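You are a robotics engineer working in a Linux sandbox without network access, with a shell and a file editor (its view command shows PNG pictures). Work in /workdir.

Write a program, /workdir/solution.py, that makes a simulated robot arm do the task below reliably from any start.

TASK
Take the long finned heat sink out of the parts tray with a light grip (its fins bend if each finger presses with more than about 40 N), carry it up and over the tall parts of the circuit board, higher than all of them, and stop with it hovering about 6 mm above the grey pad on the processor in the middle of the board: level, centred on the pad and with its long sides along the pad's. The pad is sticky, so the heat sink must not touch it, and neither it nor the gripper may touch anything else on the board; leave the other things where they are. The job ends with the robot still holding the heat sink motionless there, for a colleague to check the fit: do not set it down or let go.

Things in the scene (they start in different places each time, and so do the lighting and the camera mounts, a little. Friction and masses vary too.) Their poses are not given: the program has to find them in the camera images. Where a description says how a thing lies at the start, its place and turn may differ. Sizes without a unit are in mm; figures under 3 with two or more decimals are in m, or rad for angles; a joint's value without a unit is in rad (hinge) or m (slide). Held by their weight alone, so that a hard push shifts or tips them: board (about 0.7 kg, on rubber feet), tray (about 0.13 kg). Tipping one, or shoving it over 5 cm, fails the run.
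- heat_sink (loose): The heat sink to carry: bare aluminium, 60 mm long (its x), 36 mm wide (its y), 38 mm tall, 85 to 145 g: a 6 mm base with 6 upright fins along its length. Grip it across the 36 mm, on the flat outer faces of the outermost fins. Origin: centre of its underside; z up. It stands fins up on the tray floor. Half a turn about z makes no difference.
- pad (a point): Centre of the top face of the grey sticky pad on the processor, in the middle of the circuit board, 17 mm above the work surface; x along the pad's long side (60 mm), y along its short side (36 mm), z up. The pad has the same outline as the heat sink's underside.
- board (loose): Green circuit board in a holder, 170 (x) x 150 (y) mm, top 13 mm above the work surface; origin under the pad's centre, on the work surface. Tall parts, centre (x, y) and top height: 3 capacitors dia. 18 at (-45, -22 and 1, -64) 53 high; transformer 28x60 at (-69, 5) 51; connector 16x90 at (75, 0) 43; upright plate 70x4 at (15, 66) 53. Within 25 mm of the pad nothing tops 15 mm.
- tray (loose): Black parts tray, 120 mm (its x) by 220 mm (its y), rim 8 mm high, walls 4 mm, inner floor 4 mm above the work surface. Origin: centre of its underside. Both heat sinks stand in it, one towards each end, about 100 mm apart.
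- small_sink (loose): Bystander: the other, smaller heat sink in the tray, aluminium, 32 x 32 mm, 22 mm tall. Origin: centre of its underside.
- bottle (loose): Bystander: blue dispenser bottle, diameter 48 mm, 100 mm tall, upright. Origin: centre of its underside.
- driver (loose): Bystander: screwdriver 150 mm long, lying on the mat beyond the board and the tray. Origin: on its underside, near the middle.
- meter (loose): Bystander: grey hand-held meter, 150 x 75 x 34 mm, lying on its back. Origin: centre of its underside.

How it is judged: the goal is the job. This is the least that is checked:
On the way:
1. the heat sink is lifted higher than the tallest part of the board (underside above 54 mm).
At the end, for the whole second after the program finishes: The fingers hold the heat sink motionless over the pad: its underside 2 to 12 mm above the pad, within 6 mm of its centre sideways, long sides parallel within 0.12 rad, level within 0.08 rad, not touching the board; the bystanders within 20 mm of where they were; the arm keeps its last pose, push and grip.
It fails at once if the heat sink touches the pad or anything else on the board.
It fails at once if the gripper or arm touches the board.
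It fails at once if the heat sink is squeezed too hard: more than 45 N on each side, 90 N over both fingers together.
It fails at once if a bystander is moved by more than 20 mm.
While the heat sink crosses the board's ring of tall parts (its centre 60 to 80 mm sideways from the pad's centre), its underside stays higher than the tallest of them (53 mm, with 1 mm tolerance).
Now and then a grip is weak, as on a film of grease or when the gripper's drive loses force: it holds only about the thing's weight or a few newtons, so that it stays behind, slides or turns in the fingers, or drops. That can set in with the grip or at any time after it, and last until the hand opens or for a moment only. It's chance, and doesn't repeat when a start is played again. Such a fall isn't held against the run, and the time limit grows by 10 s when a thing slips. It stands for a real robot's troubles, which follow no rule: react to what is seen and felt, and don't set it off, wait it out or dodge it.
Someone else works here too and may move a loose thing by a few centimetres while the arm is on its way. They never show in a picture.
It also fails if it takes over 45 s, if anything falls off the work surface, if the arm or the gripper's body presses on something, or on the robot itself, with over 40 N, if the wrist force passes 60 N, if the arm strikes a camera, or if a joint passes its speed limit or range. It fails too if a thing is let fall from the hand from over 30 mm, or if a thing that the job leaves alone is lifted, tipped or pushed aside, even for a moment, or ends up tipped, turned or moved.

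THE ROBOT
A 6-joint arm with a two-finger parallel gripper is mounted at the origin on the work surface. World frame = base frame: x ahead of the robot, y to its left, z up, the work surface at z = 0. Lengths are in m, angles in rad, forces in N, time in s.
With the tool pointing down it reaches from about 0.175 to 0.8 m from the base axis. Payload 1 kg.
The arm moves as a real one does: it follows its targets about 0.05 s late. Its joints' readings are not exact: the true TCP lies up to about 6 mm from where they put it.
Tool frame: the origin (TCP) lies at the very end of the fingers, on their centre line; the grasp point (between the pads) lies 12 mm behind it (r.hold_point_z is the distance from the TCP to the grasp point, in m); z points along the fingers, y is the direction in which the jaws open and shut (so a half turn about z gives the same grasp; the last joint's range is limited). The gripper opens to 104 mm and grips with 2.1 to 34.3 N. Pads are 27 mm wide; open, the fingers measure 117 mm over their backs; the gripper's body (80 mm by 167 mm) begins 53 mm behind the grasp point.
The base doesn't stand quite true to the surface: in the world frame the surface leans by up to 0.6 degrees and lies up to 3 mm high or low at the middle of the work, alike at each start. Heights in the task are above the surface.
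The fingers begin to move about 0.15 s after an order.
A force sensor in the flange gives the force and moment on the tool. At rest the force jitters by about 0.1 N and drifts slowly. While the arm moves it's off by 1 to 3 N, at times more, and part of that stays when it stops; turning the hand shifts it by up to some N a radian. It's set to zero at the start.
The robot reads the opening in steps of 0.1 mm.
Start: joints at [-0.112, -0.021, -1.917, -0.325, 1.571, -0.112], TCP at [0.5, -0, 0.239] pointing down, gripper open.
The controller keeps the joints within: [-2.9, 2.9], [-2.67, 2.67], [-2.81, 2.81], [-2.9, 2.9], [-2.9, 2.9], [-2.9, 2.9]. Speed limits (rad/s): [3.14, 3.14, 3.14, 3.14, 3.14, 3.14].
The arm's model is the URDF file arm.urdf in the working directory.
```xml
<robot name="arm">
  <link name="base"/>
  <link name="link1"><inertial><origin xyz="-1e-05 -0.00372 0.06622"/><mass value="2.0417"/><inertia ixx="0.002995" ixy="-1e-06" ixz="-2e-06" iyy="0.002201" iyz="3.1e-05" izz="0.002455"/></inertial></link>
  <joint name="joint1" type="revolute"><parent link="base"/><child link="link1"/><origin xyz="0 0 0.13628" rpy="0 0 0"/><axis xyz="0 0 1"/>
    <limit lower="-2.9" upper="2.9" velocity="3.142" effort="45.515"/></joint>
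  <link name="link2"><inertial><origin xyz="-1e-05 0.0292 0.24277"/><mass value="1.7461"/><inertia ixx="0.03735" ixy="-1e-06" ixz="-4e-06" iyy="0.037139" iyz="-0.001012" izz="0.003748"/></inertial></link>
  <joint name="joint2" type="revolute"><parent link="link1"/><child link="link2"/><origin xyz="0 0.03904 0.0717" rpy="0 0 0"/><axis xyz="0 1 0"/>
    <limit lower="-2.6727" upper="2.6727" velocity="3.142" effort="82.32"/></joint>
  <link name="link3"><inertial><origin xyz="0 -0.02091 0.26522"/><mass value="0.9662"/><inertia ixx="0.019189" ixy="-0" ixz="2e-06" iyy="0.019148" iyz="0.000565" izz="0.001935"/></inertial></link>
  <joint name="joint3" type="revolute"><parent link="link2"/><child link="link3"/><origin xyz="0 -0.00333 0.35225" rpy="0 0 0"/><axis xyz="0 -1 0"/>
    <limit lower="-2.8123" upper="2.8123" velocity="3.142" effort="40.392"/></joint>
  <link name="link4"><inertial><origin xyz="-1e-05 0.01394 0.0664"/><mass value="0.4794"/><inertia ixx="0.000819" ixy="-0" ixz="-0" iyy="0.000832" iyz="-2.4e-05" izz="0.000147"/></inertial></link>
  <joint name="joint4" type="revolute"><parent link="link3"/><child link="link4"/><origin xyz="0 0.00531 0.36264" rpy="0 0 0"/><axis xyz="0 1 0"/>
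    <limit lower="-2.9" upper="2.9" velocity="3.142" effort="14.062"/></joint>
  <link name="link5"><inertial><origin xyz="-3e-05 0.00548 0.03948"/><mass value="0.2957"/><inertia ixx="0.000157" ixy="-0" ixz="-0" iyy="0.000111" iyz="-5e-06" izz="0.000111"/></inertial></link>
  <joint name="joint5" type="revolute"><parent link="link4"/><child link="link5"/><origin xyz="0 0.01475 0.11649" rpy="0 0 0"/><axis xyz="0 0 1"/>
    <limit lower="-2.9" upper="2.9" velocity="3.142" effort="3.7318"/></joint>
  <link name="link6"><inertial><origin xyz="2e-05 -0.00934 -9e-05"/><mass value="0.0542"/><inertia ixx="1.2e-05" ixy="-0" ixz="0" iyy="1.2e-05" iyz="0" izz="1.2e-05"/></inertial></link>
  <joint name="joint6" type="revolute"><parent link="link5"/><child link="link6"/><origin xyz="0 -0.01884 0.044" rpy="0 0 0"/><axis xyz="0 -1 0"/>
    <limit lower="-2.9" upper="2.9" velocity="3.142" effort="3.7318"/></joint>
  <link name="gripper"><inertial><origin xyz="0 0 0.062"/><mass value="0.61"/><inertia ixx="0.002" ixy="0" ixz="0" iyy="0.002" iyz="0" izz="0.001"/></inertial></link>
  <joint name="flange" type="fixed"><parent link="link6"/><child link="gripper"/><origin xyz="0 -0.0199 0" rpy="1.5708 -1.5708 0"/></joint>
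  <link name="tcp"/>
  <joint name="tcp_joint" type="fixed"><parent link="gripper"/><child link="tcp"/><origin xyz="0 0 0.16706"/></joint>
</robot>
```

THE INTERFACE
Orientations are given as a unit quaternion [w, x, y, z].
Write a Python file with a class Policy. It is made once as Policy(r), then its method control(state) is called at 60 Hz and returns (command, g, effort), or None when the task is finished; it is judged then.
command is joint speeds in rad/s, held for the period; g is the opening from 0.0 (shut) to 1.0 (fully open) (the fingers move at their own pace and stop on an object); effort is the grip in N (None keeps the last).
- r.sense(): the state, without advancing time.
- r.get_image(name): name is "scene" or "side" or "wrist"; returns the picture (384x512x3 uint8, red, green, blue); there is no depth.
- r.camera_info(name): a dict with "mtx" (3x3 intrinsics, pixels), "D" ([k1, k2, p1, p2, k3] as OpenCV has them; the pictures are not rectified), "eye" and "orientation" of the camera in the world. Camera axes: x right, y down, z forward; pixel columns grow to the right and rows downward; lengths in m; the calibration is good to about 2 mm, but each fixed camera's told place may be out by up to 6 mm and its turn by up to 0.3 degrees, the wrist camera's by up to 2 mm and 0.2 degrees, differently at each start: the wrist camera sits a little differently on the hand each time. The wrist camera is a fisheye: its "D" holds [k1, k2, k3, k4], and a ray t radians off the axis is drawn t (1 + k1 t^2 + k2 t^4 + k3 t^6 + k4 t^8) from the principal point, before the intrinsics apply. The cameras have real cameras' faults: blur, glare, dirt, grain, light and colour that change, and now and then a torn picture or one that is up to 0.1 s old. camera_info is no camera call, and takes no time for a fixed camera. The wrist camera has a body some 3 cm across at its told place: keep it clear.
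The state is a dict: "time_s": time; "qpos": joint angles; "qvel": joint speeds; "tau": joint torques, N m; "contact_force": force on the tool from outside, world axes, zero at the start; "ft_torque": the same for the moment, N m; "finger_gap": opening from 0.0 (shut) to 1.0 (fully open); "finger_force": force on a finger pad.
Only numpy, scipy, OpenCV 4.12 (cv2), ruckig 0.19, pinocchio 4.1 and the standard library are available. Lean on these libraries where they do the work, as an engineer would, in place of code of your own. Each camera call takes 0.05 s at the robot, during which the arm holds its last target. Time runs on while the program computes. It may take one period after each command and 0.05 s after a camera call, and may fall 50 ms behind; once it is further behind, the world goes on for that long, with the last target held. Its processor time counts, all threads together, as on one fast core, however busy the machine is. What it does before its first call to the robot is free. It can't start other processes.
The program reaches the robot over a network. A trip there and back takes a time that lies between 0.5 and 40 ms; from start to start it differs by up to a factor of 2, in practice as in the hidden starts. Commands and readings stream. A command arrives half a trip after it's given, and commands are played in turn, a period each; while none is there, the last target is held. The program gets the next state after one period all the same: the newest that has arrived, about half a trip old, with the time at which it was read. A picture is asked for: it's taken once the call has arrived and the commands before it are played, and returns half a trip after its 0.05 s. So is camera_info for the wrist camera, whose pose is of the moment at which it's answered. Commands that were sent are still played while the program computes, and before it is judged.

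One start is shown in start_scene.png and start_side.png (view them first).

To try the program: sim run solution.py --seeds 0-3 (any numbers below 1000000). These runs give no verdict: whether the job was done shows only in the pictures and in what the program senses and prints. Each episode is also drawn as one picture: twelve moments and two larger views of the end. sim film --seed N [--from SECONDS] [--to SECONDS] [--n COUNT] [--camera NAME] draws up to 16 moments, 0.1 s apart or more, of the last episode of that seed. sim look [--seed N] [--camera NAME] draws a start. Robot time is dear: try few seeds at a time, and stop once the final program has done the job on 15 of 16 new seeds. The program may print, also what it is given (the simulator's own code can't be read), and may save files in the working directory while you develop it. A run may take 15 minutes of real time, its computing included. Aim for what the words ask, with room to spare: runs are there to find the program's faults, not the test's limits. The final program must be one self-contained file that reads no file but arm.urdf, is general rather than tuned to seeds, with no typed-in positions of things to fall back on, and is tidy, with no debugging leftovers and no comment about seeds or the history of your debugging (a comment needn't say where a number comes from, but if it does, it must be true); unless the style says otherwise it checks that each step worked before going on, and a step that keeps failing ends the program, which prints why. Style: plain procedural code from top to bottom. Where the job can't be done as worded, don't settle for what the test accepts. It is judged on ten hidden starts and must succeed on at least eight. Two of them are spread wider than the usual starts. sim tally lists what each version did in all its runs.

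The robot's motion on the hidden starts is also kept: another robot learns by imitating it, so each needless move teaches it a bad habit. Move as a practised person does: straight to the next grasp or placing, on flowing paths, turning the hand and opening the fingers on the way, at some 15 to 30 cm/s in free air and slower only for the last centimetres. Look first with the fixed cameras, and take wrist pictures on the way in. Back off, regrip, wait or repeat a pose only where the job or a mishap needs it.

View /workdir/start_scene.png

View /workdir/start_side.png

```bash
cd /workdir; ls -la; cat arm.urdf | head -60; sim --help; sim run --help; sim look --help; nproc; python3 -c "import cv2, ruckig, pinocchio, scipy; print(scipy.__version__)"
```

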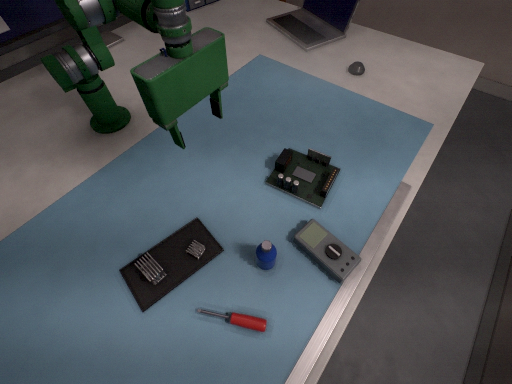

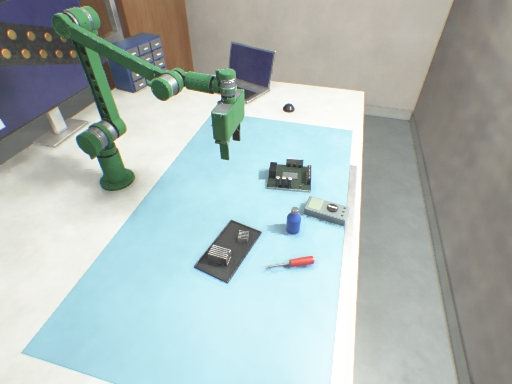

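```text
total 508
drwxr-xr-x  3 agent agent   4096 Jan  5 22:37 .
drwxr-xr-x 23 root  root    4096 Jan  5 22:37 ..
-rw-r--r--  1 agent agent   3043 Jan  1  1970 arm.urdf
drwxr-xr-x  2 agent agent   4096 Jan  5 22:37 pics
-rw-r--r--  1 agent agent 285390 Jan  1  1970 start_scene.png
-rw-r--r--  1 agent agent 215151 Jan  1  1970 start_side.png
<robot name="arm">
  <link name="base"/>
  <link name="link1"><inertial><origin xyz="-1e-05 -0.00372 0.06622"/><mass value="2.0417"/><inertia ixx="0.002995" ixy="-1e-06" ixz="-2e-06" iyy="0.002201" iyz="3.1e-05" izz="0.002455"/></inertial></link>
  <joint name="joint1" type="revolute"><parent link="base"/><child link="link1"/><origin xyz="0 0 0.13628" rpy="0 0 0"/><axis xyz="0 0 1"/>
    <limit lower="-2.9" upper="2.9" velocity="3.142" effort="45.515"/></joint>
  <link name="link2"><inertial><origin xyz="-1e-05 0.0292 0.24277"/><mass value="1.7461"/><inertia ixx="0.03735" ixy="-1e-06" ixz="-4e-06" iyy="0.037139" iyz="-0.001012" izz="0.003748"/></inertial></link>
  <joint name="joint2" type="revolute"><parent link="link1"/><child link="link2"/><origin xyz="0 0.03904 0.0717" rpy="0 0 0"/><axis xyz="0 1 0"/>
    <limit lower="-2.6727" upper="2.6727" velocity="3.142" effort="82.32"/></joint>
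  <link name="link3"><inertial><origin xyz="0 -0.02091 0.26522"/><mass value="0.9662"/><inertia ixx="0.019189" ixy="-0" ixz="2e-06" iyy="0.019148" iyz="0.000565" izz="0.001935"/></inertial></link>
  <joint name="joint3" type="revolute"><parent link="link2"/><child link="link3"/><origin xyz="0 -0.00333 0.35225" rpy="0 0 0"/><axis xyz="0 -1 0"/>
    <limit lower="-2.8123" upper="2.8123" velocity="3.142" effort="40.392"/></joint>
  <link name="link4"><inertial><origin xyz="-1e-05 0.01394 0.0664"/><mass value="0.4794"/><inertia ixx="0.000819" ixy="-0" ixz="-0" iyy="0.000832" iyz="-2.4e-05" izz="0.000147"/></inertial></link>
  <joint name="joint4" type="revolute"><parent link="link3"/><child link="link4"/><origin xyz="0 0.00531 0.36264" rpy="0 0 0"/><axis xyz="0 1 0"/>
    <limit lower="-2.9" upper="2.9" velocity="3.142" effort="14.062"/></joint>
  <link name="link5"><inertial><origin xyz="-3e-05 0.00548 0.03948"/><mass value="0.2957"/><inertia ixx="0.000157" ixy="-0" ixz="-0" iyy="0.000111" iyz="-5e-06" izz="0.000111"/></inertial></link>
  <joint name="joint5" type="revolute"><parent link="link4"/><child link="link5"/><origin xyz="0 0.01475 0.11649" rpy="0 0 0"/><axis xyz="0 0 1"/>
    <limit lower="-2.9" upper="2.9" velocity="3.142" effort="3.7318"/></joint>
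  <link name="link6"><inertial><origin xyz="2e-05 -0.00934 -9e-05"/><mass value="0.0542"/><inertia ixx="1.2e-05" ixy="-0" ixz="0" iyy="1.2e-05" iyz="0" izz="1.2e-05"/></inertial></link>
  <joint name="joint6" type="revolute"><parent link="link5"/><child link="link6"/><origin xyz="0 -0.01884 0.044" rpy="0 0 0"/><axis xyz="0 -1 0"/>
    <limit lower="-2.9" upper="2.9" velocity="3.142" effort="3.7318"/></joint>
  <link name="gripper"><inertial><origin xyz="0 0 0.062"/><mass value="0.61"/><inertia ixx="0.002" ixy="0" ixz="0" iyy="0.002" iyz="0" izz="0.001"/></inertial></link>
  <joint name="flange" type="fixed"><parent link="link6"/><child link="gripper"/><origin xyz="0 -0.0199 0" rpy="1.5708 -1.5708 0"/></joint>
  <link name="tcp"/>
  <joint name="tcp_joint" type="fixed"><parent link="gripper"/><child link="tcp"/><origin xyz="0 0 0.16706"/></joint>
</robot>usage: sim [-h] {run,look,film,tally} ...

positional arguments:
  {run,look,film,tally}

options:
  -h, --help            show this help message and exit
usage: sim run [-h] [--seeds SEEDS] [--film] program

positional arguments:
  program

options:
  -h, --help     show this help message and exit
  --seeds SEEDS
  --film
usage: sim look [-h] [--seed SEED] [--camera CAMERA]

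options:
  -h, --help       show this help message and exit
  --seed SEED
  --camera CAMERA
4
1.16.1
```

```bash
cd /workdir; sim look --seed 0 --camera wrist; sim look --seed 1; sim look --seed 2 --camera scene; ls -la pics; sim tally
```

```text
picture: /workdir/pics/look_1.png
picture: /workdir/pics/look_2.png
picture: /workdir/pics/look_3.png
total 596
drwxr-xr-x 2 agent agent   4096 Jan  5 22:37 .
drwxr-xr-x 3 agent agent   4096 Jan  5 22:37 ..
-rw-r--r-- 1 agent agent 204859 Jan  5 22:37 look_1.png
-rw-r--r-- 1 agent agent 204527 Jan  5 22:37 look_2.png
-rw-r--r-- 1 agent agent 184896 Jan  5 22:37 look_3.png
no runs yet
```

View /workdir/pics/look_1.png

View /workdir/pics/look_2.png

View /workdir/pics/look_3.png

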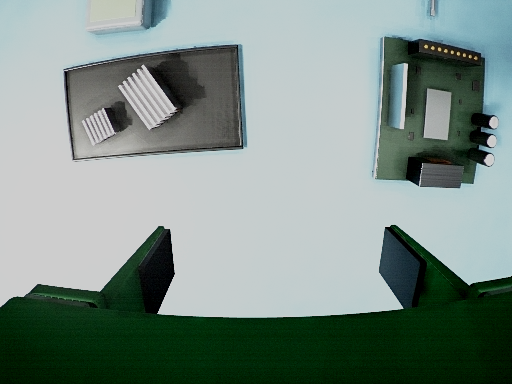

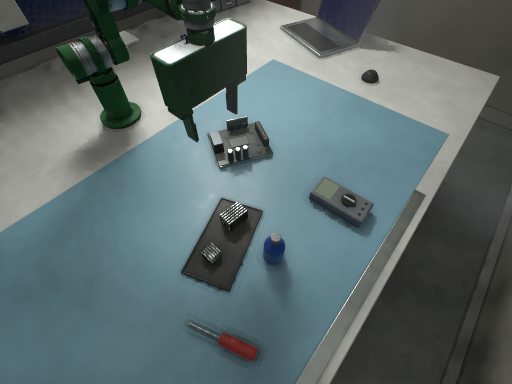

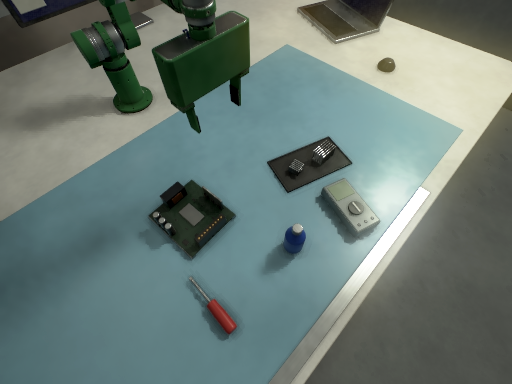

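```bash
cd /workdir; mkdir -p dev data; cat > dev/probe.py <<'E'
import numpy as np, pickle, os, glob
class Policy:
    def __init__(s, r):
        s.r=r
    def control(s, st):
        r=s.r
        d={'state':st}
        for n in ('scene','side','wrist'):
            d[n]=(r.get_image(n), r.camera_info(n))
            print(n, r.sense()['time_s'])
        k=len(glob.glob('/workdir/data/p_*.pkl'))
        np.set_printoptions(precision=4,suppress=True)
        for n in ('scene','side','wrist'): print(n,d[n][1])
        print(st, r.hold_point_z, [a for a in dir(r) if a[0]!='_'])
        pickle.dump(d,open('/workdir/data/p_%d.pkl'%(abs(hash(d['scene'][0].tobytes()))%10**8),'wb'))
        return None
E
time sim run dev/probe.py --seeds 0-1; ls -la data pics
```

```text
seed 0: ran (1.57 s)
  peaks (forces smoothed over 0.04 s; joint_speed as a share of its limit): {'wrist_N': 0.01, 'joint_speed': 0.0}
  printed:
    scene 0.0667
    side 0.15
    wrist 0.2583
    scene {'mtx': array([[265.7422,   0.    , 255.5   ],
           [  0.    , 265.7422, 191.5   ],
           [  0.    ,   0.    ,   1.    ]]), 'D': array([ 0.001 , -0.0002,  0.    ,  0.    ,  0.    ]), 'eye': array([ 0.8362, -0.2575,  0.6362]), 'orientation': array([-0.2613,  0.8941,  0.3504, -0.0975])}
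    side {'mtx': array([[314.16 ,   0.   , 259.564],
           [  0.   , 313.648, 193.812],
           [  0.   ,   0.   ,   1.   ]]), 'D': array([-0.054 ,  0.0604, -0.0001,  0.0004, -0.0197]), 'eye': array([ 0.81  , -0.822 ,  0.7832]), 'orientation': array([-0.4155,  0.8999,  0.1234, -0.0477])}
    wrist {'mtx': array([[335.44,   0.  , 255.5 ],
           [  0.  , 335.2 , 191.5 ],
           [  0.  ,   0.  ,   1.  ]]), 'D': array([-0.012,  0.   ,  0.   ,  0.   ]), 'eye': array([0.5671, 0.0098, 0.3838]), 'orientation': array([ 0.0919,  0.7013, -0.7007, -0.0938])}
    {'time_s': 0.0, 'qpos': array([-0.1117, -0.0192, -1.9165, -0.3201,  1.5724, -0.1119]), 'qvel': array([ 0.0003, -0.0002, -0.0002, -0.0002, -0.0008,  0.0003]), 'tau': array([ 0.0011, -8.5407, 10.1228, -1.847 , -0.0051,  0.002 ]), 'contact_force': array([0., 0., 0.]), 'ft_torque': array([-0.0001, -0.0008,  0.0005]), 'finger_force': 0.0, 'finger_gap': 0.9995565837671101} 0.0115 ['PlanningError', 'camera_info', 'get_image', 'hold_point_z', 'sense']
seed 1: ran (1.57 s)
  peaks (forces smoothed over 0.04 s; joint_speed as a share of its limit): {'wrist_N': 0.01, 'joint_speed': 0.0}
  printed:
    scene 0.0667
    side 0.15
    wrist 0.2583
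    scene {'mtx': array([[265.7422,   0.    , 255.5   ],
           [  0.    , 265.7422, 191.5   ],
           [  0.    ,   0.    ,   1.    ]]), 'D': array([ 0.001 , -0.0002,  0.    ,  0.    ,  0.    ]), 'eye': array([ 0.8394, -0.2789,  0.5978]), 'orientation': array([-0.2901,  0.8927,  0.3303, -0.0993])}
    side {'mtx': array([[314.16 ,   0.   , 259.564],
           [  0.   , 313.648, 193.812],
           [  0.   ,   0.   ,   1.   ]]), 'D': array([-0.054 ,  0.0604, -0.0001,  0.0004, -0.0197]), 'eye': array([ 0.8095, -0.8077,  0.7977]), 'orientation': array([-0.4089,  0.9046,  0.107 , -0.0553])}
    wrist {'mtx': array([[335.44,   0.  , 255.5 ],
           [  0.  , 335.2 , 191.5 ],
           [  0.  ,   0.  ,   1.  ]]), 'D': array([-0.012,  0.   ,  0.   ,  0.   ]), 'eye': array([0.5671, 0.0098, 0.3838]), 'orientation': array([ 0.0919,  0.7013, -0.7007, -0.0938])}
    {'time_s': 0.0, 'qpos': array([-0.1117, -0.0192, -1.9166, -0.3201,  1.5724, -0.1118]), 'qvel': array([-0.0002,  0.0001, -0.0001,  0.0001,  0.0006,  0.0009]), 'tau': array([ 0.0022, -8.5473, 10.1253, -1.8463,  0.0004,  0.0047]), 'contact_force': array([0., 0., 0.]), 'ft_torque': array([0.0094, 0.0063, 0.0035]), 'finger_force': 0.0, 'finger_gap': 0.9995565837671101} 0.0115 ['PlanningError', 'camera_info', 'get_image', 'hold_point_z', 'sense']
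2 run
data:
total 3472
drwxr-xr-x 2 agent agent    4096 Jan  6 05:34 .
drwxr-xr-x 5 agent agent    4096 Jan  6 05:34 ..
-rw-r--r-- 1 agent agent 1771189 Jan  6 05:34 p_52495182.pkl
-rw-r--r-- 1 agent agent 1771189 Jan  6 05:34 p_78129223.pkl

pics:
total 596
drwxr-xr-x 2 agent agent   4096 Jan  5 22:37 .
drwxr-xr-x 5 agent agent   4096 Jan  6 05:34 ..
-rw-r--r-- 1 agent agent 204859 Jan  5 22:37 look_1.png
-rw-r--r-- 1 agent agent 204527 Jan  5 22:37 look_2.png
-rw-r--r-- 1 agent agent 184896 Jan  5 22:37 look_3.png

real	0m3.906s
user	0m0.036s
sys	0m0.004s
```

```bash
cd /workdir; rm data/*; cat > dev/probe.py <<'E'
import numpy as np, pickle, zlib
class Policy:
    def __init__(s, r):
        s.r=r
    def control(s, st):
        r=s.r
        d={'state':st}
        for n in ('scene','side','wrist'):
            d[n]=(r.get_image(n), r.camera_info(n))
        f='/workdir/data/t_%d.pkl'%zlib.crc32(d['scene'][0].tobytes())
        pickle.dump(d,open(f,'wb')); print(f)
        return None
E
sim run dev/probe.py --seeds 0-19 > out.txt; python3 - <<'E'
import re,os,pickle,cv2,numpy as np
t=open('out.txt').read()
for s,f in re.findall(r'seed (\d+):.*?(/workdir/data/t_\d+.pkl)',t,re.S): os.rename(f,'data/start_%s.pkl'%s)
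for n in ('scene','side','wrist'):
    ims=[pickle.load(open('data/start_%d.pkl'%s,'rb'))[n][0][...,::-1] for s in range(20)]
    cv2.imwrite('pics/all_%s.png'%n,np.vstack([np.hstack(ims[i:i+4]) for i in range(0,20,4)]))
E
```

View /workdir/pics/all_scene.png

View /workdir/pics/all_wrist.png

View /workdir/pics/all_side.png

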